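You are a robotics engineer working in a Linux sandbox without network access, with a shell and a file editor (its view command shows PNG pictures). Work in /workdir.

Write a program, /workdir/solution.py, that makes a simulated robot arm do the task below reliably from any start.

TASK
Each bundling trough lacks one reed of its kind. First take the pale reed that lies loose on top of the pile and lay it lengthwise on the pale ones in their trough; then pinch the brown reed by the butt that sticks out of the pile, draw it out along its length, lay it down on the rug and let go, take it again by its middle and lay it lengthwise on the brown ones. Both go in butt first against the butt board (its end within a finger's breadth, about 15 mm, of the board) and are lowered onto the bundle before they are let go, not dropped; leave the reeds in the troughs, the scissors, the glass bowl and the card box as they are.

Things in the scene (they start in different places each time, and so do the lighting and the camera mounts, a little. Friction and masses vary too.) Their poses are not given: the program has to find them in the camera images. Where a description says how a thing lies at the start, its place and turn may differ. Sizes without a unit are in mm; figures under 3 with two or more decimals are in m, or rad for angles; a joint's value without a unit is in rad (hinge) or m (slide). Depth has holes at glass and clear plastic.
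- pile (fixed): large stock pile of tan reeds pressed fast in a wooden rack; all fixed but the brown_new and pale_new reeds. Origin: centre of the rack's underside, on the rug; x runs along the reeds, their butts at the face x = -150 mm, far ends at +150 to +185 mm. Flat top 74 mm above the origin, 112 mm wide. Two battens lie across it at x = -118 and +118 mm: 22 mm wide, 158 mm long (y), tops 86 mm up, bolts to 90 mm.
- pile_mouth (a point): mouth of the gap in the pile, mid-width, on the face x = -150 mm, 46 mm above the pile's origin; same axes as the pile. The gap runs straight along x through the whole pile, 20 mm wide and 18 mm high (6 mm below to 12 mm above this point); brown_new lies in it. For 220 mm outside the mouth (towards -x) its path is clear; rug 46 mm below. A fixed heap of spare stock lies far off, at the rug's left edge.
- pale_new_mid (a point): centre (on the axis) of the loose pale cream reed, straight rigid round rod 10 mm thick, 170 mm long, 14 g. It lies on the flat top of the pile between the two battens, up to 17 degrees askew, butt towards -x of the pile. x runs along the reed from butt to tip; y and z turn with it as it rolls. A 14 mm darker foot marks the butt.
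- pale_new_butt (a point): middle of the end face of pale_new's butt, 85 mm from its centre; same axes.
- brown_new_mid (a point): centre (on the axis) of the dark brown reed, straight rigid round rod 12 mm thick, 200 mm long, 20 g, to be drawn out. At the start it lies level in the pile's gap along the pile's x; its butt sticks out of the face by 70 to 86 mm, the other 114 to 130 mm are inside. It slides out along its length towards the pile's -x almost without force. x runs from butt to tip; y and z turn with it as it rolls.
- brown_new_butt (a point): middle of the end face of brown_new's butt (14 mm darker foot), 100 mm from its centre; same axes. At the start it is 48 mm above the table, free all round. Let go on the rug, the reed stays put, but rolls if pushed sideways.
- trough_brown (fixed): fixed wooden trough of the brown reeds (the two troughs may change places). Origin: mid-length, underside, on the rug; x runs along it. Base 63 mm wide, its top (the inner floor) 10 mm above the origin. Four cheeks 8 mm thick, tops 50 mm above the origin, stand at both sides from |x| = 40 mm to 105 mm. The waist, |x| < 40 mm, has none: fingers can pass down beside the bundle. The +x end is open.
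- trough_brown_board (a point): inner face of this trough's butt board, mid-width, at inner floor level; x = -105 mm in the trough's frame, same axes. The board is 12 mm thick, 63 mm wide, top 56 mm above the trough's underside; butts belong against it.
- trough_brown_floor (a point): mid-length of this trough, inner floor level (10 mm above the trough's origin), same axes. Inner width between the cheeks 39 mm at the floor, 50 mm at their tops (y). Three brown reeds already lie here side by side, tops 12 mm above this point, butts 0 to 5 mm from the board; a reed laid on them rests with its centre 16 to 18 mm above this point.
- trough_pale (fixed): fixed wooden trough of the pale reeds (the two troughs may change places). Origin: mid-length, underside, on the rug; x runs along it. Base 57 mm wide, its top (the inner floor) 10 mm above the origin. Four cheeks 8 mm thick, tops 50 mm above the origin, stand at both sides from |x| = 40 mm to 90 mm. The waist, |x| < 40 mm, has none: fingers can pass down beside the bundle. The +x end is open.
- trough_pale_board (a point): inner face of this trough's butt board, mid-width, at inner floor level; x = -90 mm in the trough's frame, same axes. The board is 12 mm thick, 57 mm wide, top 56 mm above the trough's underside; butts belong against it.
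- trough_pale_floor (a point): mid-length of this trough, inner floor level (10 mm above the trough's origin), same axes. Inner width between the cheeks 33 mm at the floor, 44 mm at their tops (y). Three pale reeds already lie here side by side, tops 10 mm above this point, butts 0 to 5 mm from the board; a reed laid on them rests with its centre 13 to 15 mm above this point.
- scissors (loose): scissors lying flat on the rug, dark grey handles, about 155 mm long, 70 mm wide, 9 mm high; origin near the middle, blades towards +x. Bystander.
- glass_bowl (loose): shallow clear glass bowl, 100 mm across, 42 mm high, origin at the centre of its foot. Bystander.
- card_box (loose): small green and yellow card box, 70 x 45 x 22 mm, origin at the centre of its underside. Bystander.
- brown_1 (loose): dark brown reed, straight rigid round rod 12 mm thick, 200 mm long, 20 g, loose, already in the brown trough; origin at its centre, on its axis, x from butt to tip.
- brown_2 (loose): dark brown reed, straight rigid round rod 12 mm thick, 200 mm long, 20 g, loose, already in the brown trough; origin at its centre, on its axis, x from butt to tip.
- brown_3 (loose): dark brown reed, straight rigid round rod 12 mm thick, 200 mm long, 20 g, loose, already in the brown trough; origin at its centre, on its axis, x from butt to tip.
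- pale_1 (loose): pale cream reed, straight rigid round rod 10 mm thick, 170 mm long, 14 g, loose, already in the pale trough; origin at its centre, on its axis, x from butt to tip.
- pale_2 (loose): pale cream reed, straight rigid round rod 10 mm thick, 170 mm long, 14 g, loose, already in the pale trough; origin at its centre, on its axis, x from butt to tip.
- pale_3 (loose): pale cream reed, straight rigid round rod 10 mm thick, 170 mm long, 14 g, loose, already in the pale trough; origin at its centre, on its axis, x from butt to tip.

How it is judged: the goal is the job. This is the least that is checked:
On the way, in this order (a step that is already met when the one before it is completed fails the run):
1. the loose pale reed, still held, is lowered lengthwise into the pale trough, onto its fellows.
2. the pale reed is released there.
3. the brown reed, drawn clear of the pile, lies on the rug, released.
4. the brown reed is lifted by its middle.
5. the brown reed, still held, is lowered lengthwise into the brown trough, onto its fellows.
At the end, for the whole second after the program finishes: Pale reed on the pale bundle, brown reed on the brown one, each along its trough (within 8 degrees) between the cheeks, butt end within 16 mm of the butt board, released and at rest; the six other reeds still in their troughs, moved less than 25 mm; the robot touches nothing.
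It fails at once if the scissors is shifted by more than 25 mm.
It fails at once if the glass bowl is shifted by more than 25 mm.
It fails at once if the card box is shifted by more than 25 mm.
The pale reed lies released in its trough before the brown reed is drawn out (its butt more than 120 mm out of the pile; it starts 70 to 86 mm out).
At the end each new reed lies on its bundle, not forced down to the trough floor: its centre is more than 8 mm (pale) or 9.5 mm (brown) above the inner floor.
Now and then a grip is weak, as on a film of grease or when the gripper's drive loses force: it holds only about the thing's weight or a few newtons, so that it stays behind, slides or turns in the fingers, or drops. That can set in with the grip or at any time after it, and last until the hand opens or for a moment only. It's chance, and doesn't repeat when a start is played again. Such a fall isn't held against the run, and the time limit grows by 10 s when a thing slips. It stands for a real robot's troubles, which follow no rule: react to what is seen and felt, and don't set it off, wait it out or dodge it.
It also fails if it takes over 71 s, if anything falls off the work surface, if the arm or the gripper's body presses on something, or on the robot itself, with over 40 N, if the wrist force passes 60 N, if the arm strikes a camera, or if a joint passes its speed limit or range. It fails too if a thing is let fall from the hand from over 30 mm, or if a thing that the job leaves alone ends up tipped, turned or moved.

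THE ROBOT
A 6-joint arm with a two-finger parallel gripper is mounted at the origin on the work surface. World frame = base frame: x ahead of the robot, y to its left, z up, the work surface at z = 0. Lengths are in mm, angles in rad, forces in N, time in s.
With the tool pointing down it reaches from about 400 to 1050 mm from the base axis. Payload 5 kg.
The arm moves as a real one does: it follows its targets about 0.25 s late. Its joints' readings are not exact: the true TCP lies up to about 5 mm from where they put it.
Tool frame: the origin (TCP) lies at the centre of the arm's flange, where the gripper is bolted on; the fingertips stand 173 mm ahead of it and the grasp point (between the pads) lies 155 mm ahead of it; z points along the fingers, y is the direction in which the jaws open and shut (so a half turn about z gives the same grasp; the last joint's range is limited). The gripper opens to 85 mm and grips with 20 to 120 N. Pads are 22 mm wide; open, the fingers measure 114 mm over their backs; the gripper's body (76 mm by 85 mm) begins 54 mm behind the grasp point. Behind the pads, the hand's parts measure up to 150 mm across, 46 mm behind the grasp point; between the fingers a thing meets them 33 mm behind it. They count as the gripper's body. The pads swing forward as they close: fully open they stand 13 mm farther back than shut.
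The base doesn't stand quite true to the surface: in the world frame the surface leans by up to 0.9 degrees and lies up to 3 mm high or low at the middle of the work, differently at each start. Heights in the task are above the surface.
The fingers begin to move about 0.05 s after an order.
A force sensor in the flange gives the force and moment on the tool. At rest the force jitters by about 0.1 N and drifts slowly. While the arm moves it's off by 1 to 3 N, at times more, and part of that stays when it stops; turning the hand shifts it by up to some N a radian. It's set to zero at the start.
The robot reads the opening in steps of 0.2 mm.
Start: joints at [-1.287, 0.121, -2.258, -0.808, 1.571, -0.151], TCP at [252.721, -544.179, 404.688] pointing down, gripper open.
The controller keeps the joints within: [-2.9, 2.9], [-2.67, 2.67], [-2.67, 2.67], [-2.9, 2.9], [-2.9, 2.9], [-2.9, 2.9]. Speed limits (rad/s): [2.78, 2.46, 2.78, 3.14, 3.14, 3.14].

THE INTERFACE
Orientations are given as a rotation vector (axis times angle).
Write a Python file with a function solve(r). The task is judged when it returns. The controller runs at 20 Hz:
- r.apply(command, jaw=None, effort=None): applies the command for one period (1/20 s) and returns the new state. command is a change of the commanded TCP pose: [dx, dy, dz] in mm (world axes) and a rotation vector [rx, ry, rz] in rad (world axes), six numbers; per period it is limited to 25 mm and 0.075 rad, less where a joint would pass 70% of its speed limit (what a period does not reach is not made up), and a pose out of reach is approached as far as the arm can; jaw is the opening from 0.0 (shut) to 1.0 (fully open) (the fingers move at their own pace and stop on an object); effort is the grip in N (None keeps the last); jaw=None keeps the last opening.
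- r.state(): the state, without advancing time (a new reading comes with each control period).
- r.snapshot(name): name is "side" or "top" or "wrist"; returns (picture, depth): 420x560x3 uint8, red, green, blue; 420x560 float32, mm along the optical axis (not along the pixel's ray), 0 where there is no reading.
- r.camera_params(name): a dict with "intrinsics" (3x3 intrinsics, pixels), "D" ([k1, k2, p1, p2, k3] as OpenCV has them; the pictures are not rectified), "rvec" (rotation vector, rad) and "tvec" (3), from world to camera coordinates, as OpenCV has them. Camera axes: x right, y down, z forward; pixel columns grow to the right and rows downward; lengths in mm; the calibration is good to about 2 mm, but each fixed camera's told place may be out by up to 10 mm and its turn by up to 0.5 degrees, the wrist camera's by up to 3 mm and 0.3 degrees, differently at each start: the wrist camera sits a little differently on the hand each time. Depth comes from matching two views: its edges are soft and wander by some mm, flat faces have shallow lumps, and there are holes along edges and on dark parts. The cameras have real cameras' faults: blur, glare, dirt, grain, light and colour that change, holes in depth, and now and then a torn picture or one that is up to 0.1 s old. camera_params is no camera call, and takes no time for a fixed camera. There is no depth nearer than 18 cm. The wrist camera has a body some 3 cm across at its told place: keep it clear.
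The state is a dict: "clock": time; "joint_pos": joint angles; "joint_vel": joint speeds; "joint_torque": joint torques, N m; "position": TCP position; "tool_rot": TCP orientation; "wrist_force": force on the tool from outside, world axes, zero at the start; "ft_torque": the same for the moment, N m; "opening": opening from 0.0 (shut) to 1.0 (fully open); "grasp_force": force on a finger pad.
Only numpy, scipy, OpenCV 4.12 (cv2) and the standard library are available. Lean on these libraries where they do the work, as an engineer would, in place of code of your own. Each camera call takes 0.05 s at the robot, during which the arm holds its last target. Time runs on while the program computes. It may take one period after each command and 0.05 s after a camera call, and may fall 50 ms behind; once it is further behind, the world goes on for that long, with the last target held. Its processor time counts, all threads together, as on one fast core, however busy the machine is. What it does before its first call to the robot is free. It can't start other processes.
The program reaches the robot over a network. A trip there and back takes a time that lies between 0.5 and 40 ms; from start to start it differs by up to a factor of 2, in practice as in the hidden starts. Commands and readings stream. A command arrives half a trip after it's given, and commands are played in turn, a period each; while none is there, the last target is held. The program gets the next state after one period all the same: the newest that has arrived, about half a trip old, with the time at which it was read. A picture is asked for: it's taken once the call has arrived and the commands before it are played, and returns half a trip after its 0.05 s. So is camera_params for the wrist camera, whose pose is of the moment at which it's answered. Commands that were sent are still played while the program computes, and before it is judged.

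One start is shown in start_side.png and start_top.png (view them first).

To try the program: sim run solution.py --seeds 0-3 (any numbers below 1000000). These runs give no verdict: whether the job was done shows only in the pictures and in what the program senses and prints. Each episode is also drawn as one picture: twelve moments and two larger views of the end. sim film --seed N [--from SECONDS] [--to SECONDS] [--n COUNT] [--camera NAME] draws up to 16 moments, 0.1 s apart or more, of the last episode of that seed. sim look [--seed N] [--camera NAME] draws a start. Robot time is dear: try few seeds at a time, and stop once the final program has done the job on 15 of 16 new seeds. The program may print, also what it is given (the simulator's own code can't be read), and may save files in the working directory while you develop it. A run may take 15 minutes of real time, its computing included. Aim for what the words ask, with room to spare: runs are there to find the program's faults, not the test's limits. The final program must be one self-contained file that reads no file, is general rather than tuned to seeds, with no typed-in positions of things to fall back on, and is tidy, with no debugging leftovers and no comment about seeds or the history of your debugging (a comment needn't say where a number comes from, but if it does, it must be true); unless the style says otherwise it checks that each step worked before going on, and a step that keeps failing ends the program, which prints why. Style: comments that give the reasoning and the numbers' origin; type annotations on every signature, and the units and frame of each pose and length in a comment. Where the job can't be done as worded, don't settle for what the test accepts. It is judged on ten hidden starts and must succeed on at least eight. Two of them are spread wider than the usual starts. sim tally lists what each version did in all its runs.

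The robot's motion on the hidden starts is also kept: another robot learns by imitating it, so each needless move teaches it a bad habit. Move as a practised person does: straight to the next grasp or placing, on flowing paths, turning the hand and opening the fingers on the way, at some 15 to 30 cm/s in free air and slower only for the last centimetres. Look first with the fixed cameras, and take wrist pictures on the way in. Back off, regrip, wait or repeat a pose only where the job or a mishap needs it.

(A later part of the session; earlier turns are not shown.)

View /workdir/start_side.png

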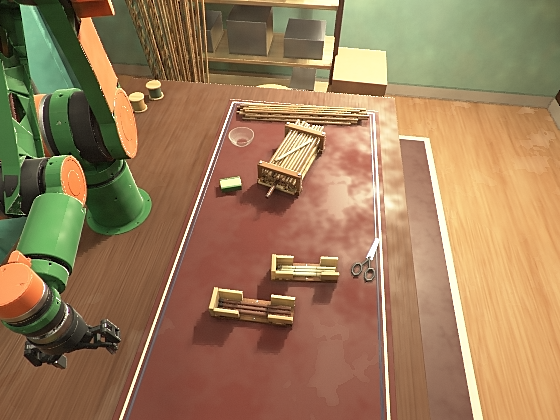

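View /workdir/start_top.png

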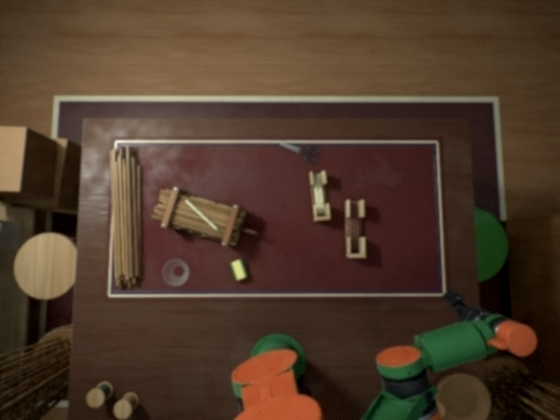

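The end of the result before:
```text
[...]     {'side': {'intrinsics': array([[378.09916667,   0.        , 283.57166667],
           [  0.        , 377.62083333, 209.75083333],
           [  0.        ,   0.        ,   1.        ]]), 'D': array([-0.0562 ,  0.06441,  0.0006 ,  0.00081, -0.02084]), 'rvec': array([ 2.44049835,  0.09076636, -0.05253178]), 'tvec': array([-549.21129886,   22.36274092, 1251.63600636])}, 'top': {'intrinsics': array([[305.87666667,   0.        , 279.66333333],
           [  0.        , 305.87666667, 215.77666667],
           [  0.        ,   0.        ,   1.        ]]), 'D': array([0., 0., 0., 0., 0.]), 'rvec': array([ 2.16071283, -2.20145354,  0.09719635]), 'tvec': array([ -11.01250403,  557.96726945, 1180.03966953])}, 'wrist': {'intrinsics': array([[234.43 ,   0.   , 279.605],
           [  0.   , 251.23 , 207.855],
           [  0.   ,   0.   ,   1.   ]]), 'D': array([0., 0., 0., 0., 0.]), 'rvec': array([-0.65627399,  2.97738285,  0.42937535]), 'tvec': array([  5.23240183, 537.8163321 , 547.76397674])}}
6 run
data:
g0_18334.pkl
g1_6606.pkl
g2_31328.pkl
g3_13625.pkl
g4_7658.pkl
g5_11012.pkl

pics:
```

```bash
cd /workdir; cat > v1.py <<'E'
import numpy as np, pickle, glob, cv2
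from scipy.spatial.transform import Rotation as R
def cloud(dep,p):
    v,u=np.mgrid[:420,:560]
    n=cv2.undistortPoints(np.stack([u,v],-1).reshape(-1,1,2).astype(np.float32),p['intrinsics'],p['D']).reshape(420,560,2)
    c=np.dstack([n*dep[...,None],dep]); Rm=cv2.Rodrigues(p['rvec'])[0]
    return (c-p['tvec'])@Rm
if __name__=='__main__':
  rows=[];rows2=[]
  for f in sorted(glob.glob('data/g*.pkl')):
    d=pickle.load(open(f,'rb'))
    for n,rr,cr in (('top',rows,np.s_[125:315,95:465]),('side',rows2,np.s_[90:400,130:420])):
        im,dep=d[n][0]; P=cloud(dep,d[n+'_p'])
        h=cv2.applyColorMap(np.clip((P[...,2]+20)*2,0,255).astype(np.uint8),cv2.COLORMAP_TURBO); h[dep==0]=0
        rr.append(np.hstack([im[...,::-1][cr],h[cr]]))
        Rm=cv2.Rodrigues(d[n+'_p']['rvec'])[0]; print(n,-Rm.T@d[n+'_p']['tvec'])
    p=d['wrist_p'];Rm=cv2.Rodrigues(p['rvec'])[0];s=d['state'];T=R.from_rotvec(s['tool_rot']).as_matrix()
    print(T.T@(-Rm.T@p['tvec']-s['position']), (T.T@Rm.T).round(3))
  cv2.imwrite('pics/a.png',np.vstack([np.hstack(rows[i:i+2]) for i in (0,2,4)]))
  cv2.imwrite('pics/b.png',np.vstack([np.hstack(rows2[i:i+3]) for i in (0,3)]))
  cv2.imwrite('pics/c.png',np.hstack([d['wrist'][0][0][...,::-1],cv2.applyColorMap((d['wrist'][0][1]/3).clip(0,255).astype(np.uint8),cv2.COLORMAP_TURBO)]))
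E
python3 v1.py
```

View /workdir/pics/a.png

View /workdir/pics/b.png

View /workdir/pics/c.png

```text
top [ 467.491523    -31.08638904 1217.59721116]
side [ 643.13896495 -747.70992188  948.10762686]
[71.01019573 -5.15397599 30.75377304] [[-0.001 -0.959 -0.282]
 [ 1.    -0.001  0.001]
 [-0.001 -0.282  0.959]]
top [ 460.04891208   -7.82355029 1234.07201059]
side [ 654.57552408 -725.06090489  965.78136915]
[71.01195667 -5.15232351 30.74694926] [[-0.001 -0.96  -0.282]
 [ 1.    -0.001  0.001]
 [-0.001 -0.282  0.96 ]]
top [ 456.38123017   -6.72398671 1241.94071189]
side [ 637.35658004 -729.70981208  981.12660101]
[71.0238498  -5.14679009 30.95867068] [[-0.001 -0.959 -0.282]
 [ 1.    -0.001  0.001]
 [-0.001 -0.282  0.959]]
top [ 453.75015734  -15.70236852 1238.96430044]
side [ 608.17730427 -716.18934497  949.61308145]
[71.02092726 -5.14895111 30.96955695] [[-0.001 -0.959 -0.282]
 [ 1.    -0.001  0.001]
 [-0.001 -0.282  0.959]]
top [ 457.50050759  -19.24841045 1238.47685987]
side [ 666.69466052 -751.77180002  985.12864857]
[71.01487353 -5.15194213 30.73409661] [[-0.001 -0.96  -0.282]
 [ 1.    -0.001  0.001]
 [-0.001 -0.282  0.96 ]]
top [ 457.09125602  -14.06374597 1222.62511237]
side [ 623.66736971 -742.04670355  963.9146939 ]
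[71.01275694 -5.14904562 30.75495611] [[-0.001 -0.959 -0.282]
 [ 1.    -0.001  0.001]
 [-0.001 -0.282  0.959]]
```

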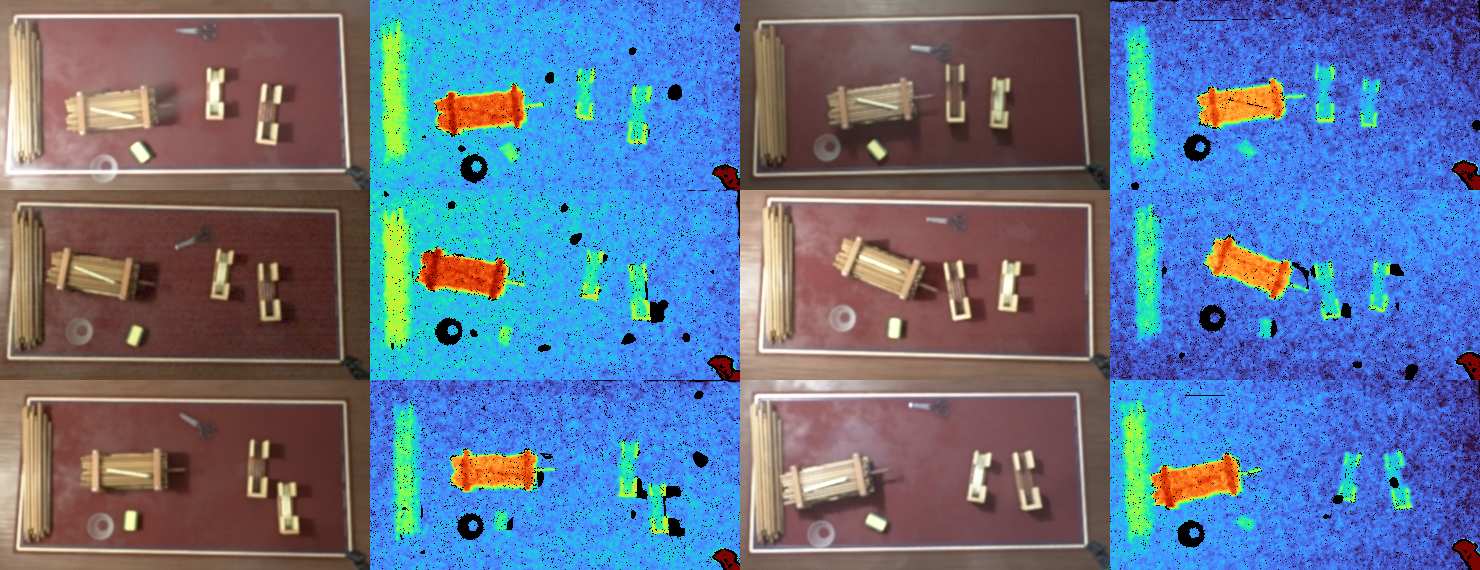

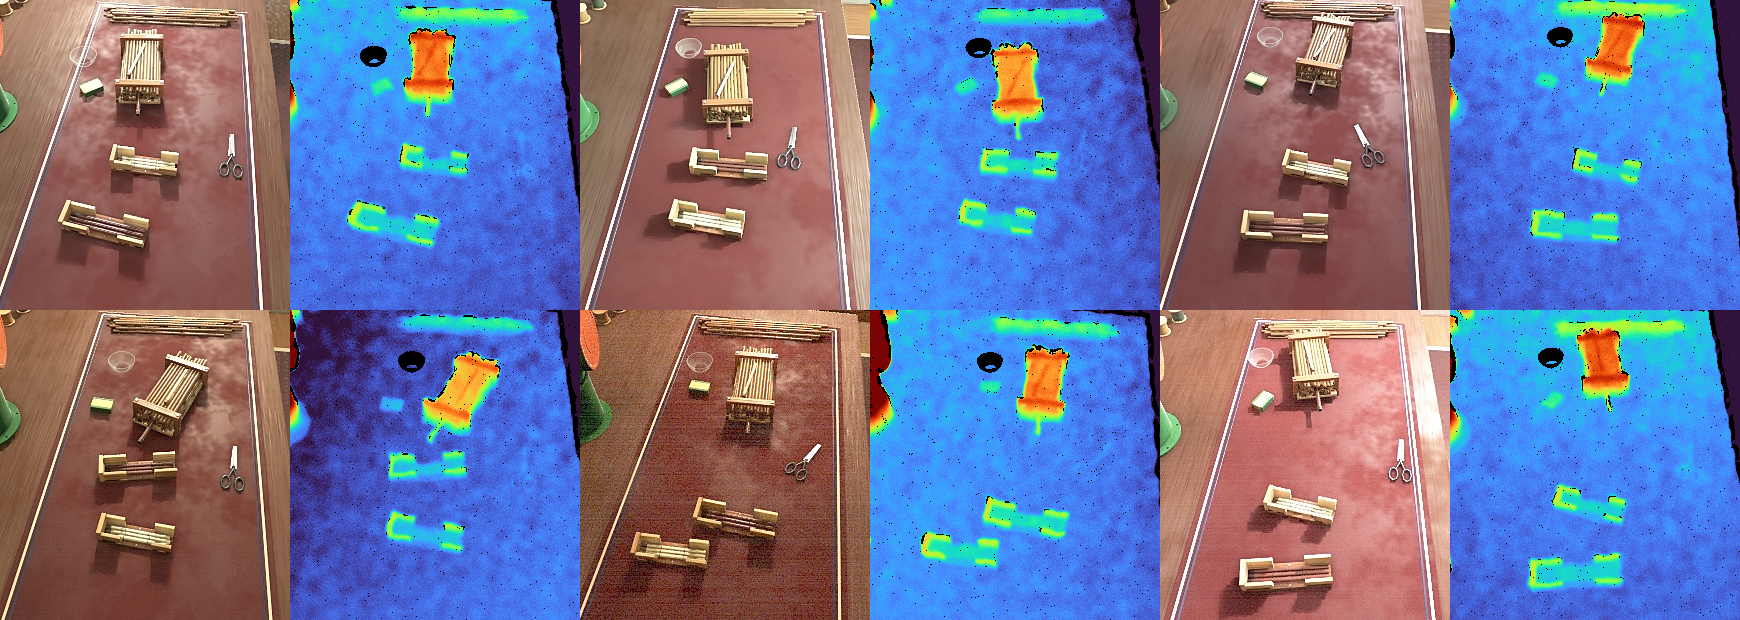

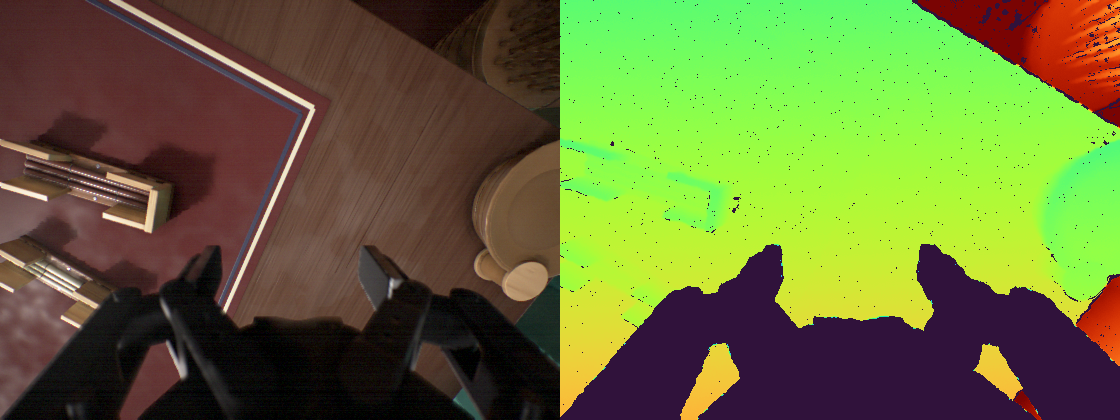

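```bash
cd /workdir; cat > v2.py <<'E'
from v1 import *
def ortho(im,p,z,res=1.5):
    xs=np.arange(950,350,-res); ys=np.arange(600,-500,-res)
    X,Y=np.meshgrid(xs,ys,indexing='ij')
    uv=cv2.projectPoints(np.dstack([X,Y,np.full_like(X,z)]).reshape(-1,3),p['rvec'],p['tvec'],p['intrinsics'],p['D'])[0].reshape(*X.shape,2).astype(np.float32)
    o=cv2.remap(im,uv[...,0],uv[...,1],cv2.INTER_CUBIC)[...,::-1].copy()
    for x in range(400,950,100):
        for y in range(-400,600,100): cv2.circle(o,(int((600-y)/res),int((950-x)/res)),2,(255,255,0) if y else (0,255,0),-1)
    return o
if __name__=='__main__':
  o=[]
  for f in sorted(glob.glob('data/g*.pkl')):
    d=pickle.load(open(f,'rb')); o.append(ortho(d['top'][0][0],d['top_p'],48))
  cv2.imwrite('pics/a.png',np.vstack([np.hstack(o[i:i+2]) for i in (0,2,4)]))
E
python3 v2.py
```

View /workdir/pics/a.png

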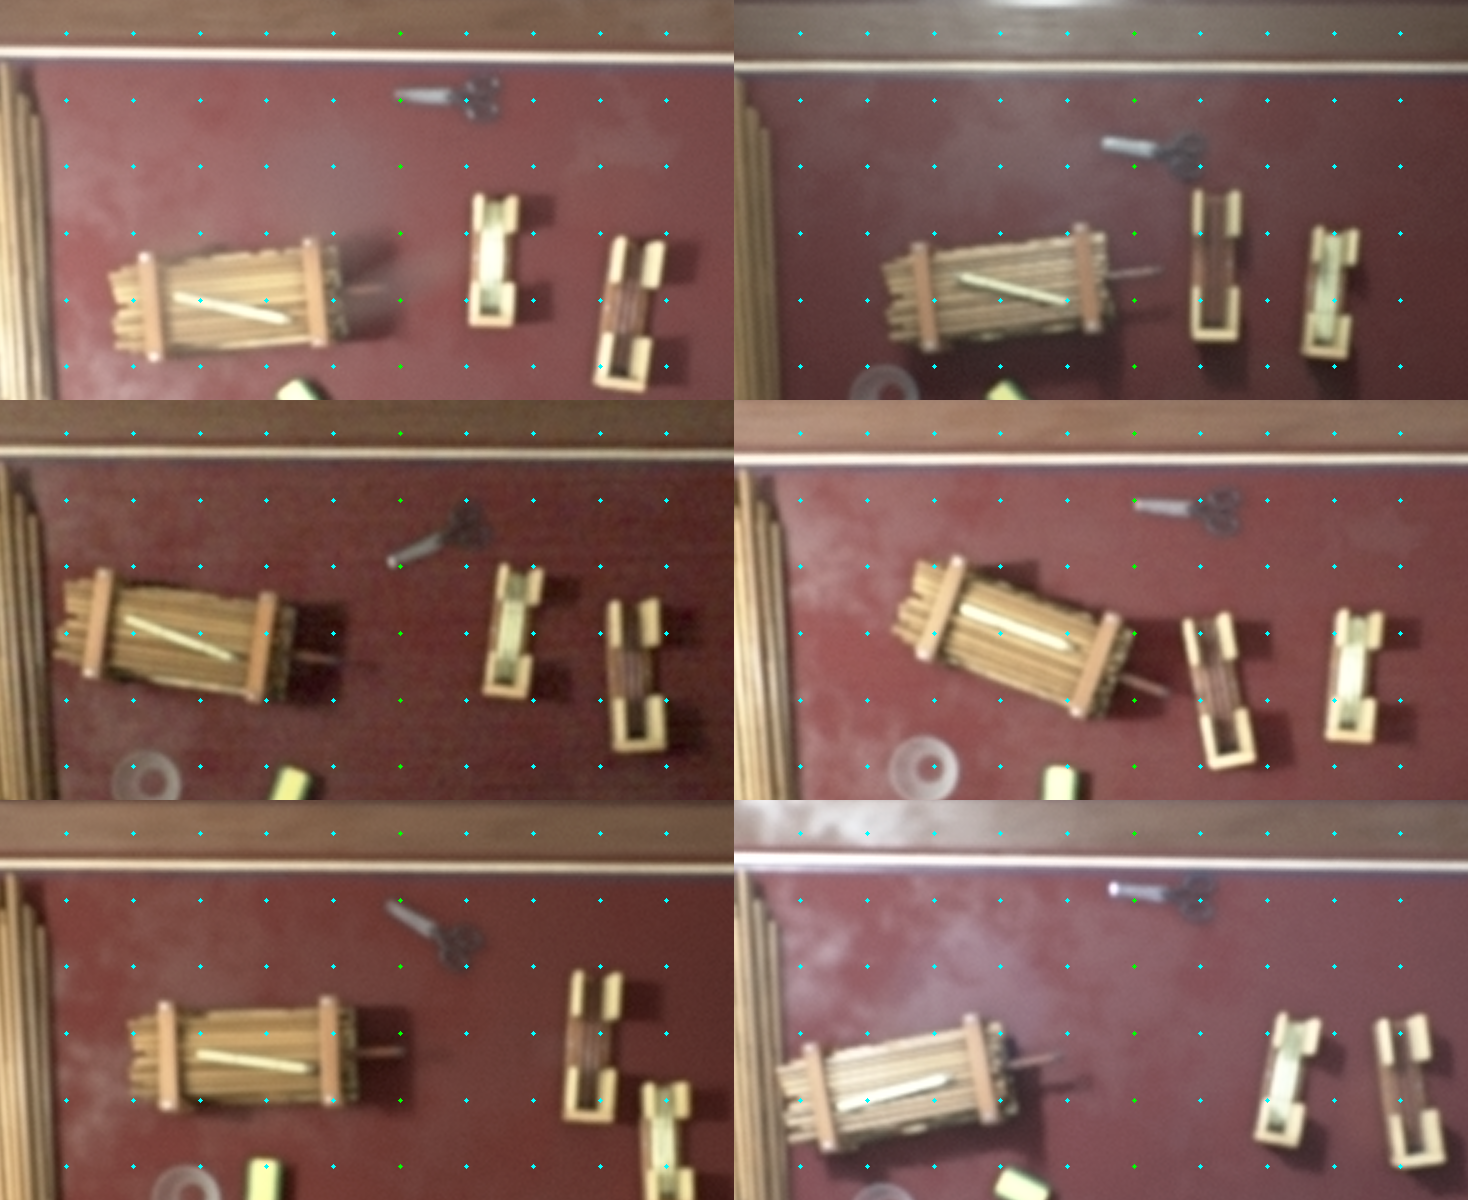

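```bash
cd /workdir; time sim look --seed 6 --camera top; ls pics; sim tally
```

```text
picture: /workdir/pics/look_1.png
a.png
b.png
c.png
look_1.png
version 1, grab.py: 6 runs, on seeds 0-5; peak wrist force 0 N, highest fall 0 mm, largest shift of a thing to be left alone 0 mm
The program as it stands hasn't run.

real	0m6.521s
user	0m0.053s
sys	0m0.025s
```

```bash
cd /workdir; for s in $(seq 7 29); do sim look --seed $s --camera top >/dev/null; done; python3 -c "
import cv2,numpy as np
o=[]
for i in range(1,25):
    im=cv2.imread(f'pics/look_{i}.png'); s=im.shape[1]/560
    c=cv2.resize(im[int(125*s):int(315*s),int(95*s):int(465*s)],(444,228)); cv2.putText(c,str(i+5),(5,20),0,.7,(255,255,255),2); o.append(c)
print(im.shape)
cv2.imwrite('pics/a.png',np.vstack([np.hstack(o[i:i+4]) for i in range(0,24,4)]))"
```

View /workdir/pics/a.png

```text
(420, 560, 3)
```

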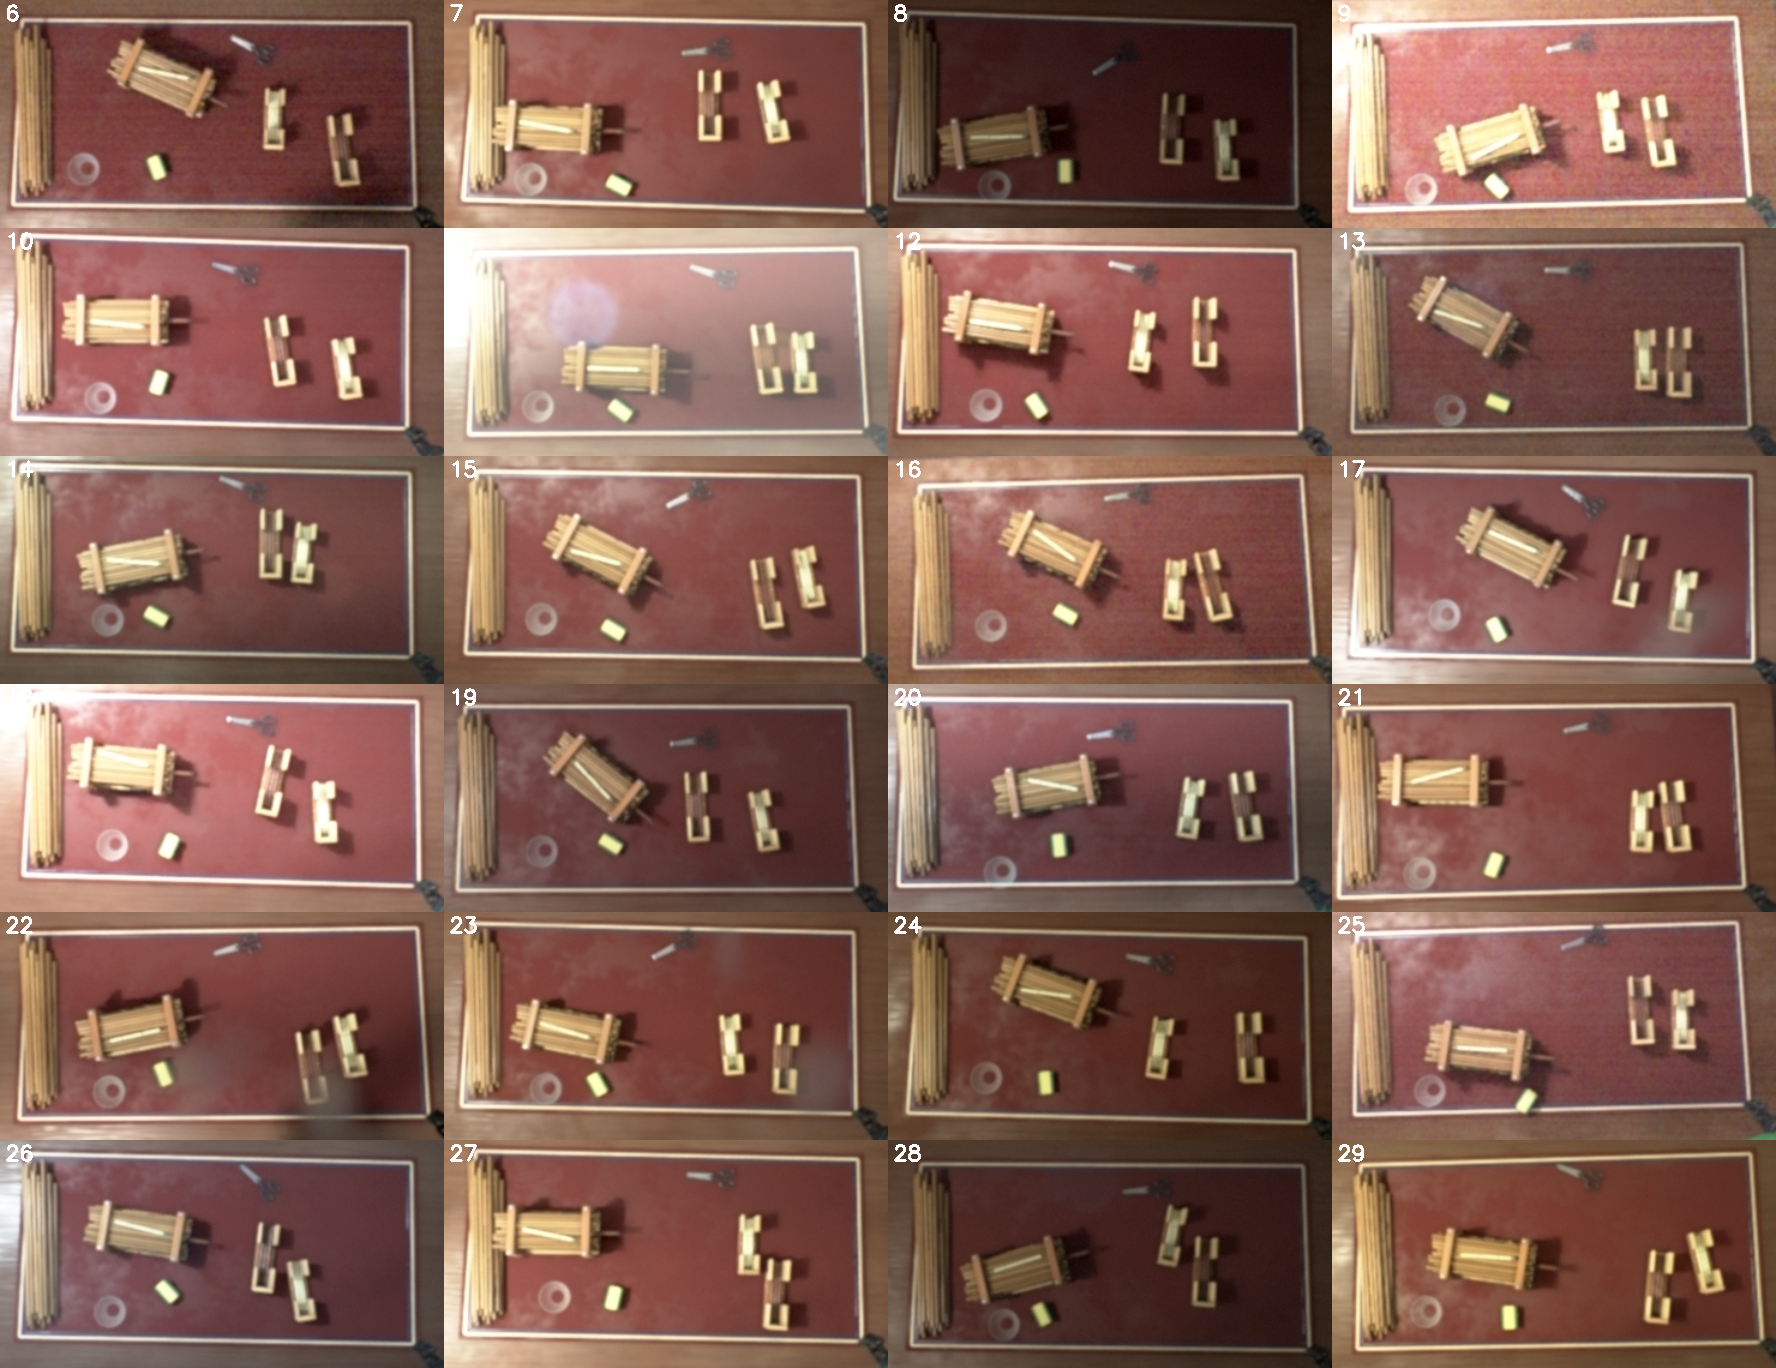

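```bash
cd /workdir; cat > p1.py <<'E'
from __future__ import annotations
from dataclasses import dataclass
from functools import lru_cache
from typing import Any
import cv2, numpy as np
from scipy.optimize import least_squares
from scipy.spatial.transform import Rotation
cv2.setNumThreads(1)
Array=np.ndarray
CELL=4.0
GX=np.arange(280,1060,CELL); GY=np.arange(-700,700,CELL)
def heading(a): return np.array([np.cos(a),np.sin(a),0.])
def wrap(a): return (a+np.pi)%(2*np.pi)-np.pi
@lru_cache
def rays(K,D):
    v,u=np.mgrid[:420,:560]
    n=cv2.undistortPoints(np.stack([u,v],-1).reshape(-1,1,2).astype(np.float32),np.reshape(K,(3,3)),np.array(D)).reshape(420,560,2)
    return np.dstack([n,np.ones((420,560),np.float32)])
def cloud(dep,p):
    Rm=cv2.Rodrigues(p['rvec'])[0]
    return (rays(tuple(p['intrinsics'].ravel()),tuple(p['D']))*dep[...,None]-p['tvec'])@Rm
def plane(P):
    P=P[np.abs(P[:,2])<30]; P=P[::max(1,len(P)//3000)]
    A=np.c_[P[:,:2],np.ones(len(P))]; c=np.array([0,0,np.median(P[:,2])])
    for b in (15,8,5,4):
        k=np.abs(A@c-P[:,2])<b; c=np.linalg.lstsq(A[k],P[k,2],rcond=None)[0]
    return c
def hmap(dep,p):
    P=cloud(dep,p)[dep>0]
    i=np.rint((P[:,0]-GX[0])/CELL).astype(int); j=np.rint((P[:,1]-GY[0])/CELL).astype(int)
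    k=(i>=0)&(i<len(GX))&(j>=0)&(j<len(GY))&(P[:,2]<130)&(P[:,2]>-40); P=P[k]; idx=i[k]*len(GY)+j[k]
    c=plane(P); h=P[:,2]-P[:,:2]@c[:2]-c[2]
    f=lambda w: cv2.GaussianBlur(np.bincount(idx,w,len(GX)*len(GY)).reshape(len(GX),-1).astype(np.float32),(0,0),0.8)
    n=f(None); return np.where(n>0.05,f(h)/np.maximum(n,1e-6),0).astype(np.float32),n>0.05,c
def trough_boxes(L,d):
    e=L/2+5; w=1.5*d+1.5+12
    B=[(-e,e,-w,w,10),(-e,e-8,-1.5*d,1.5*d,10+d),(-e-12,-e,-w,w,56)]
    for a,b in((-e,-40),(40,e)):
        B+=[(a,b,w-12,w,50),(a,b,-w,12-w,50)]
    return B
PILE=[(-150,168,-62,62,74),(-129,-107,-79,79,86),(107,129,-79,79,86),(-228,-150,-6,6,40)]
def stamp(B,yaw,n,margin):
    g=np.arange(-n,n+1)*CELL; X,Y=np.meshgrid(g,g,indexing='ij')
    x=X*np.cos(yaw)+Y*np.sin(yaw); y=-X*np.sin(yaw)+Y*np.cos(yaw)
    T=np.zeros_like(x,np.float32); M=T.copy()
    for a,b,c,d,h in B:
        o=np.maximum(np.maximum(a-x,x-b),np.maximum(c-y,y-d))
        T=np.maximum(T,h*np.clip(.5-o/CELL,0,1)); M=np.maximum(M,o<margin)
    return cv2.GaussianBlur(T,(0,0),1.5).astype(np.float32),M.astype(np.float32)
def match(H,B,yaws,n):
    best=[]
    for y in yaws:
        T,M=stamp(B,y,n,16)
        s=(cv2.filter2D(H*H,-1,M,borderType=0)-2*cv2.filter2D(H,-1,T,borderType=0))/(T*T).sum()+1
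        i,j=np.unravel_index(s.argmin(),s.shape); best.append((s[i,j],GX[i],GY[j],y))
    return best
if __name__=='__main__':
    import glob,pickle,time
    o=[]
    for f in sorted(glob.glob('data/g*.pkl')):
        d=pickle.load(open(f,'rb')); hs=[]
        for n in('top','side'):
            H,ok,c=hmap(d[n][0][1],d[n+'_p']); hs.append(H); print(n,c.round(4))
        o.append(np.hstack([cv2.applyColorMap(np.clip((h+10)*2.4,0,255).astype(np.uint8),cv2.COLORMAP_TURBO)[::-1,::-1] for h in hs]))
        for H in hs:
          t=time.time()
          for B,n in((PILE,62),(trough_boxes(200,12),36),(trough_boxes(170,10),36)):
            b=sorted(match(H,B,np.radians(np.arange(0,360,8)),n)); fl=[q for q in b if abs(wrap(q[3]-b[0][3]))>2][0]
            print('  ',np.round(b[0],2),np.round(fl,2))
          print(time.time()-t)
    cv2.imwrite('pics/a.png',np.vstack([np.hstack(o[i:i+2]) for i in (0,2,4)]))
E
python3 p1.py
```

View /workdir/pics/a.png

```text
top [-4.50000e-03  1.05000e-02  1.02075e+01]
side [-0.0105  0.0122  6.6067]
   [3.00e-02 5.00e+02 2.44e+02 1.68e+00] [7.00e-02 5.00e+02 2.60e+02 4.75e+00]
   [ 1.10e-01  4.84e+02 -3.52e+02  6.14e+00] [ 2.40e-01  5.52e+02 -1.40e+02  3.07e+00]
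   [ 1.40e-01  5.64e+02 -1.40e+02  0.00e+00] [ 2.50e-01  5.52e+02 -1.40e+02  3.07e+00]
2.5437216758728027
   [6.00e-02 4.84e+02 2.48e+02 1.68e+00] [9.00e-02 4.84e+02 2.56e+02 4.75e+00]
   [ 1.80e-01  4.72e+02 -3.40e+02  6.14e+00] [ 3.20e-01  5.36e+02 -1.28e+02  3.07e+00]
   [ 2.50e-01  5.52e+02 -1.32e+02  0.00e+00] [ 4.00e-01  5.36e+02 -1.32e+02  3.07e+00]
2.7367289066314697
top [-0.0172  0.0065  6.4827]
side [-1.820e-02 -2.000e-03  8.492e+00]
   [3.00e-02 5.16e+02 1.92e+02 1.68e+00] [7.00e-02 5.16e+02 2.04e+02 4.89e+00]
   [ 1.40e-01  5.56e+02 -1.24e+02  0.00e+00] [ 2.60e-01  5.40e+02 -1.24e+02  3.07e+00]
   [ 9.00e-02  5.20e+02 -3.04e+02  6.14e+00] [ 2.00e-01  5.04e+02 -3.00e+02  3.07e+00]
2.7961127758026123
   [5.00e-02 5.24e+02 1.76e+02 1.68e+00] [7.00e-02 5.20e+02 1.88e+02 4.89e+00]
   [ 1.70e-01  5.24e+02 -3.08e+02  6.14e+00] [ 2.40e-01  5.08e+02 -3.08e+02  3.07e+00]
   [ 2.00e-01  5.20e+02 -3.08e+02  6.14e+00] [ 3.30e-01  5.08e+02 -3.08e+02  3.07e+00]
3.5313618183135986
top [4.2000e-03 1.1500e-02 8.2243e+00]
side [ 0.0081  0.0145 -2.2306]
   [4.00e-02 5.92e+02 3.24e+02 1.40e+00] [7.00e-02 5.96e+02 3.36e+02 4.61e+00]
   [ 1.30e-01  5.44e+02 -3.60e+02  0.00e+00] [ 1.80e-01  5.28e+02 -3.60e+02  3.21e+00]
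   [ 1.20e-01  6.08e+02 -1.72e+02  6.14e+00] [ 3.10e-01  5.92e+02 -1.72e+02  3.07e+00]
3.191584587097168
   [6.00e-02 5.92e+02 3.32e+02 1.40e+00] [8.00e-02 5.92e+02 3.44e+02 4.61e+00]
   [ 1.70e-01  5.40e+02 -3.44e+02  0.00e+00] [ 2.80e-01  5.28e+02 -3.44e+02  3.21e+00]
   [ 1.90e-01  6.08e+02 -1.60e+02  6.14e+00] [ 3.30e-01  5.96e+02 -1.56e+02  3.07e+00]
3.2913947105407715
top [ 1.2200e-02 -9.0000e-04 -7.9673e+00]
side [ 1.38000e-02 -3.80000e-03 -1.42599e+01]
   [4.00e-02 5.92e+02 1.72e+02 1.26e+00] [6.00e-02 5.96e+02 1.80e+02 4.33e+00]
   [ 1.70e-01  5.20e+02 -1.28e+02  1.40e-01] [ 2.00e-01  5.08e+02 -1.32e+02  3.35e+00]
   [ 2.00e-01  5.40e+02 -3.40e+02  6.14e+00] [ 3.00e-01  5.28e+02 -3.36e+02  3.07e+00]
4.355310440063477
   [7.00e-02 5.96e+02 1.76e+02 1.26e+00] [9.00e-02 6.00e+02 1.88e+02 4.33e+00]
   [ 1.90e-01  5.48e+02 -3.20e+02  6.14e+00] [ 2.80e-01  5.28e+02 -3.16e+02  3.07e+00]
   [ 2.20e-01  5.40e+02 -3.20e+02  6.14e+00] [ 3.50e-01  5.28e+02 -3.16e+02  3.07e+00]
3.4624850749969482
top [-1.38000e-02 -2.20000e-03  1.12748e+01]
side [-1.54000e-02  1.80000e-03  1.07467e+01]
   [5.00e-02 5.68e+02 2.24e+02 1.54e+00] [5.00e-02 5.68e+02 2.36e+02 4.75e+00]
   [ 1.50e-01  5.88e+02 -2.96e+02  0.00e+00] [ 1.90e-01  5.72e+02 -2.96e+02  3.07e+00]
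   [ 1.60e-01  4.32e+02 -4.08e+02  0.00e+00] [ 3.00e-01  4.16e+02 -4.08e+02  3.21e+00]
3.8848633766174316
   [6.00e-02 5.64e+02 2.24e+02 1.68e+00] [6.00e-02 5.64e+02 2.40e+02 4.75e+00]
   [ 1.60e-01  5.88e+02 -2.88e+02  0.00e+00] [ 2.50e-01  4.20e+02 -4.04e+02  3.21e+00]
   [ 1.90e-01  4.32e+02 -4.04e+02  0.00e+00] [ 3.30e-01  4.20e+02 -4.04e+02  3.21e+00]
3.526730537414551
top [-0.0038  0.0133  2.2198]
side [-1.8000e-03  1.7500e-02  4.5519e+00]
   [5.00e-02 5.24e+02 3.44e+02 1.82e+00] [6.00e-02 5.24e+02 3.56e+02 4.89e+00]
   [ 1.40e-01  5.20e+02 -4.24e+02  1.40e-01] [ 2.90e-01  5.04e+02 -4.28e+02  3.35e+00]
   [ 1.10e-01  5.40e+02 -2.40e+02  6.14e+00] [ 2.20e-01  5.24e+02 -2.36e+02  2.93e+00]
2.998725652694702
   [7.00e-02 5.16e+02 3.48e+02 1.82e+00] [9.00e-02 5.16e+02 3.56e+02 4.89e+00]
   [ 1.30e-01  5.20e+02 -4.16e+02  1.40e-01] [ 2.80e-01  5.16e+02 -2.20e+02  2.93e+00]
   [ 2.20e-01  5.32e+02 -2.24e+02  6.14e+00] [ 3.80e-01  5.20e+02 -2.24e+02  2.93e+00]
2.9176971912384033
```

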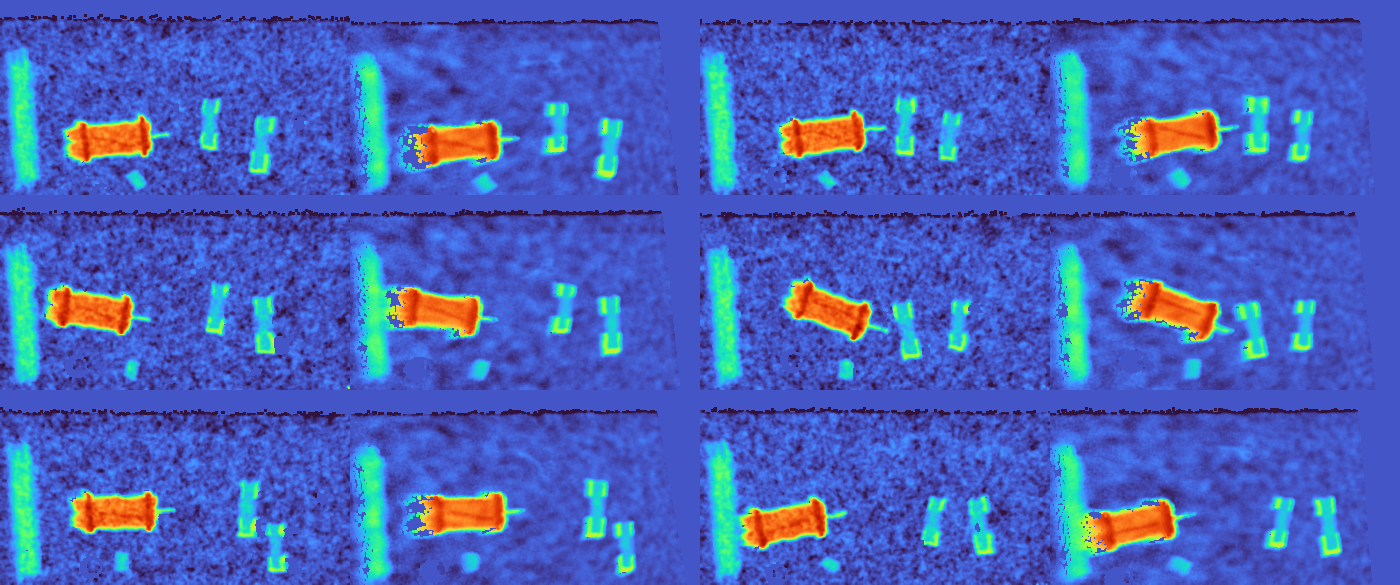

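```bash
cd /workdir; cat > base.py <<'E'
from __future__ import annotations
from dataclasses import dataclass
from functools import lru_cache
from typing import Any
import cv2, numpy as np
from scipy.optimize import least_squares
from scipy.spatial.transform import Rotation
cv2.setNumThreads(1)
Array=np.ndarray
CELL=4.0
GX=np.arange(280,1060,CELL); GY=np.arange(-720,720,CELL)
def heading(a): return np.array([np.cos(a),np.sin(a),0.])
def wrap(a): return (a+np.pi)%(2*np.pi)-np.pi
@lru_cache
def rays(K,D):
    v,u=np.mgrid[:420,:560]
    n=cv2.undistortPoints(np.stack([u,v],-1).reshape(-1,1,2).astype(np.float32),np.reshape(K,(3,3)),np.array(D)).reshape(420,560,2)
    return np.dstack([n,np.ones((420,560),np.float32)])
def cloud(dep,p):
    Rm=cv2.Rodrigues(p['rvec'])[0]
    return (rays(tuple(p['intrinsics'].ravel()),tuple(p['D']))*dep[...,None]-p['tvec'])@Rm
def plane(P):
    P=P[np.abs(P[:,2])<30]; P=P[::max(1,len(P)//3000)]
    A=np.c_[P[:,:2],np.ones(len(P))]; c=np.array([0,0,np.median(P[:,2])])
    for b in (15,8,5,4):
        k=np.abs(A@c-P[:,2])<b; c=np.linalg.lstsq(A[k],P[k,2],rcond=None)[0]
    return c
def hmap(dep,p):
    P=cloud(dep,p)[dep>0]
    i=np.rint((P[:,0]-GX[0])/CELL).astype(int); j=np.rint((P[:,1]-GY[0])/CELL).astype(int)
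    k=(i>=0)&(i<len(GX))&(j>=0)&(j<len(GY))&(P[:,2]<130)&(P[:,2]>-40); P=P[k]; idx=i[k]*len(GY)+j[k]
    c=plane(P); h=P[:,2]-P[:,:2]@c[:2]-c[2]
    f=lambda w: cv2.GaussianBlur(np.bincount(idx,w,len(GX)*len(GY)).reshape(len(GY) and len(GX),-1).astype(np.float32),(0,0),0.8).T.copy()
    return f(h),f(None),c
def trough_boxes(L,d):
    e=L/2+5; w=1.5*d+1.5+12
    B=[(-e,e,-w,w,10),(-e,e-8,-1.5*d,1.5*d,10+d),(-e-12,-e,-w,w,56)]
    for a,b in((-e,-40),(40,e)):
        B+=[(a,b,w-12,w,50),(a,b,-w,12-w,50)]
    return B
PILE=[(-150,168,-62,62,74),(-129,-107,-79,79,86),(107,129,-79,79,86),(-228,-150,-6,6,40)]
def stamp(B,x,y,cell):
    T=np.zeros_like(x,np.float32); M=T.copy()
    for a,b,c,d,h in B:
        o=np.maximum(np.maximum(a-x,x-b),np.maximum(c-y,y-d))
        T=np.maximum(T,h*np.clip(.5-o/cell,0,1)); M=np.maximum(M,o<16)
    return cv2.GaussianBlur(T,(0,0),6/cell).astype(np.float32),M.astype(np.float32)
def search(H,B,reach):
    S=cv2.resize(H,None,fx=.5,fy=.5,interpolation=cv2.INTER_AREA); g=np.arange(-(reach//8),reach//8+1)*8.; X,Y=np.meshgrid(g,g); best=[]
    for a in np.radians(np.arange(0,180,12)):
        T,M=stamp(B,X*np.cos(a)+Y*np.sin(a),Y*np.cos(a)-X*np.sin(a),8)
        s=(cv2.filter2D(S*S,-1,M,borderType=0)-2*cv2.filter2D(S,-1,T,borderType=0))/(T*T).sum()
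        j,i=np.unravel_index(s.argmin(),s.shape); best.append((s[j,i],GX[2*i]+2,GY[2*j]+2,a))
    return np.array(min(best)[1:])
def align(H,B,pose):
    b=np.array(B); xs=np.arange(b[:,0].min()-20,b[:,1].max()+20,CELL); ys=np.arange(b[:,2].min()-14,b[:,3].max()+16,CELL)
    T,_=stamp(B,*np.meshgrid(xs,ys),CELL); out=[]
    for a in(pose[2],pose[2]+np.pi):
        Rm=np.array([[np.cos(a),-np.sin(a)],[np.sin(a),np.cos(a)]]); o=np.array([xs[0],ys[0]]); g=np.array([GX[0],GY[0]])
        W=np.c_[Rm,(Rm@o+pose[:2]-g)/CELL].astype(np.float32)
        try: s,W=cv2.findTransformECC(T,H,W,cv2.MOTION_EUCLIDEAN,(3,20,1e-4),None,1)
        except cv2.error: continue
        out.append((s,np.r_[W[:,2]*CELL+g-W[:,:2]@o,np.arctan2(W[1,0],W[0,0])]))
    print([round(q[0],3) for q in out])
    return max(out,key=lambda q:q[0])
def local(pose,X,Y):
    c,s=np.cos(pose[2]),np.sin(pose[2]); return (X-pose[0])*c+(Y-pose[1])*s,(Y-pose[1])*c-(X-pose[0])*s
def survey(d):
    ms=[hmap(d[n][0][1],d[n+'_p']) for n in('top','side')]
    Hs=[a/np.maximum(n,.05) for a,n,_ in ms]
    sh,_=cv2.phaseCorrelate(*[cv2.GaussianBlur(np.clip(h,8,50)-8,(0,0),1.5) for h in Hs])
    mv=lambda im,k: cv2.warpAffine(im,np.float32([[1,0,k*sh[0]],[0,1,k*sh[1]]]),im.shape[::-1])
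    ws=[np.minimum(n,.4) for _,n,_ in ms]
    H=(mv(Hs[0]*ws[0],.5)+mv(Hs[1]*ws[1],-.5))/np.maximum(mv(ws[0],.5)+mv(ws[1],-.5),.02); H=np.maximum(H,-5).astype(np.float32)
    X,Y=np.meshgrid(GX,GY)
    _,pile=align(H,PILE,search(H,PILE[:3],200))
    x,y=local(pile,X,Y); H2=H.copy(); H2[((abs(x)<190)&(abs(y)<95))|((abs(x+190)<45)&(abs(y)<16))]=0
    ts=[];H3=H2.copy()
    for k in range(2):
        p=search(H3,trough_boxes(185,11),136); x,y=local(p,X,Y); H3[(abs(x)<120)&(abs(y)<40)]=0
        ts.append([align(H2,trough_boxes(*q),p) for q in((170,10),(200,12))])
    if ts[0][0][0]+ts[1][1][0]<ts[0][1][0]+ts[1][0][0]: ts=ts[::-1]
    return pile,ts[0][0][1],ts[1][1][1],(ms[0][2]+ms[1][2])/2,H,sh
E
cat > t1.py <<'E'
from base import *
import glob,pickle,time
np.set_printoptions(precision=3,suppress=True)
for f in sorted(glob.glob('data/g*.pkl')):
    d=pickle.load(open(f,'rb')); t=time.time(); s=survey(d); print(s[:4],s[5],time.time()-t)
E
OMP_NUM_THREADS=1 python3 t1.py
```

```text
[0.84, 0.901]
[0.903]
[0.857]
[0.66]
[0.712]
(array([480.8  , 565.697,  -1.46 ]), array([ 567.625, -444.857,   -0.055]), array([704.346, 312.519,   0.037]), array([-0.007,  0.012,  8.269])) (1.5981929439573435, -151.25036068532086) 0.5061249732971191
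[0.772, 0.94]
[0.926]
[0.827]
[0.588, 0.45]
[0.886, 0.278]
(array([517.733, 198.835,  -1.443]), array([ 519.427, -305.578,   -0.108]), array([ 561.69 , -129.365,   -0.023]), array([-0.018,  0.002,  7.785])) (1.1412503375040615, -2.461916141412047) 0.36846089363098145
[0.841, 0.666]
[0.675]
[0.716]
[0.682]
[0.758]
(array([422.458, 450.233,   1.438]), array([678.568, 480.436,   0.056]), array([ 380.789, -229.139,    0.049]), array([0.006, 0.013, 3.108])) (80.49058288123061, -58.589887298024905) 0.25101804733276367
[0.959]
[0.891]
[0.848]
[0.611]
[0.861]
(array([594.916, 179.269,   1.208]), array([ 541.735, -329.234,   -0.087]), array([ 521.845, -120.891,    0.19 ]), array([  0.012,  -0.002, -10.733])) (-0.0659202728009376, 4.39801123153191) 0.3776412010192871
[0.968, 0.944]
[0.919]
[0.823, 0.408]
[0.737]
[0.935]
(array([574.782, 229.953,   1.565]), array([ 433.158, -405.42 ,    0.039]), array([ 587.357, -292.287,   -0.058]), array([-0.015, -0.   , 10.872])) (-0.4181939569198221, 0.34002574476193104) 0.3348207473754883
[0.536, 0.842]
[0.668, 0.286]
[0.826]
[0.567]
[0.635]
(array([509.289, 417.111,  -1.435]), array([699.992, 528.699,   0.028]), array([ 522.866, -508.006,    0.16 ]), array([-0.002,  0.015,  2.801])) (1.3748085092347537, -39.186175585693746) 0.3676879405975342
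```

```bash
cd /workdir; python3 - <<'E'
s=open('base.py').read()
s=s.replace("""        try: s,W=cv2.findTransformECC(T,H,W,cv2.MOTION_EUCLIDEAN,(3,20,1e-4),None,1)
        except cv2.error: continue
""","""        W[:,2]-=W[:,:2]@[8,8]
        crop=cv2.warpAffine(H,W,(len(xs)+16,len(ys)+16),flags=cv2.WARP_INVERSE_MAP|cv2.INTER_LINEAR)
        try: s,V=cv2.findTransformECC(T,crop,np.float32([[1,0,8],[0,1,8]]),cv2.MOTION_EUCLIDEAN,(3,20,1e-4),None,1)
        except cv2.error: continue
        W=W@np.vstack([V,[0,0,1]])
""")
s=s.replace("""    sh,_=cv2.phaseCorrelate(*[cv2.GaussianBlur(np.clip(h,8,50)-8,(0,0),1.5) for h in Hs])
""","""    a,b=[np.clip(h,8,45)-8 for h in Hs]
    sh=np.array(cv2.minMaxLoc(cv2.matchTemplate(b,a[8:-8,8:-8],cv2.TM_CCORR))[3])-8
""")
open('base.py','w').write(s)
E
OMP_NUM_THREADS=1 python3 t1.py
```

```text
[0.967, 0.937]
[0.917, 0.752]
[0.836, 0.746]
[0.663, 0.612]
[0.916, 0.759]
(array([492.892, 248.277,   1.662]), array([ 558.293, -137.588,   -0.046]), array([ 477.361, -345.081,   -0.129]), array([-0.007,  0.012,  8.269])) [-3  1] 0.41419291496276855
[0.969, 0.941]
[0.927, 0.772]
[0.825, 0.754]
[0.593, 0.571]
[0.89, 0.765]
(array([519.63 , 185.554,   1.697]), array([ 519.464, -305.535,   -0.107]), array([ 561.729, -129.453,   -0.022]), array([-0.018,  0.002,  7.785])) [ 1 -3] 0.3479921817779541
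[0.963, 0.926]
[0.92, 0.757]
[0.84, 0.743]
[0.681, 0.618]
[0.929, 0.806]
(array([592.174, 328.621,   1.423]), array([ 609.106, -165.857,   -0.134]), array([ 543.209, -352.393,    0.051]), array([0.006, 0.013, 3.108])) [-1  2] 0.3197193145751953
[0.963, 0.936]
[0.894, 0.724]
[0.842, 0.734]
[0.616, 0.553]
[0.87, 0.771]
(array([595.135, 178.341,   1.208]), array([ 541.801, -329.396,   -0.084]), array([ 521.887, -121.328,    0.189]), array([  0.012,  -0.002, -10.733])) [0 3] 0.3509335517883301
[0.97, 0.944]
[0.916, 0.752]
[0.831, 0.745]
[0.735, 0.618]
[0.937, 0.8]
(array([566.1  , 227.266,   1.605]), array([ 432.89 , -405.564,    0.038]), array([ 587.477, -292.228,   -0.058]), array([-0.015, -0.   , 10.872])) [-1  1] 0.3350503444671631
[0.961, 0.91]
[0.766, 0.919]
[0.734, 0.833]
[0.682, 0.586]
[0.925, 0.787]
(array([520.858, 348.745,   1.761]), array([ 535.107, -231.925,   -0.185]), array([ 519.001, -419.912,    0.14 ]), array([-0.002,  0.015,  2.801])) [-2  2] 0.3404879570007324
```

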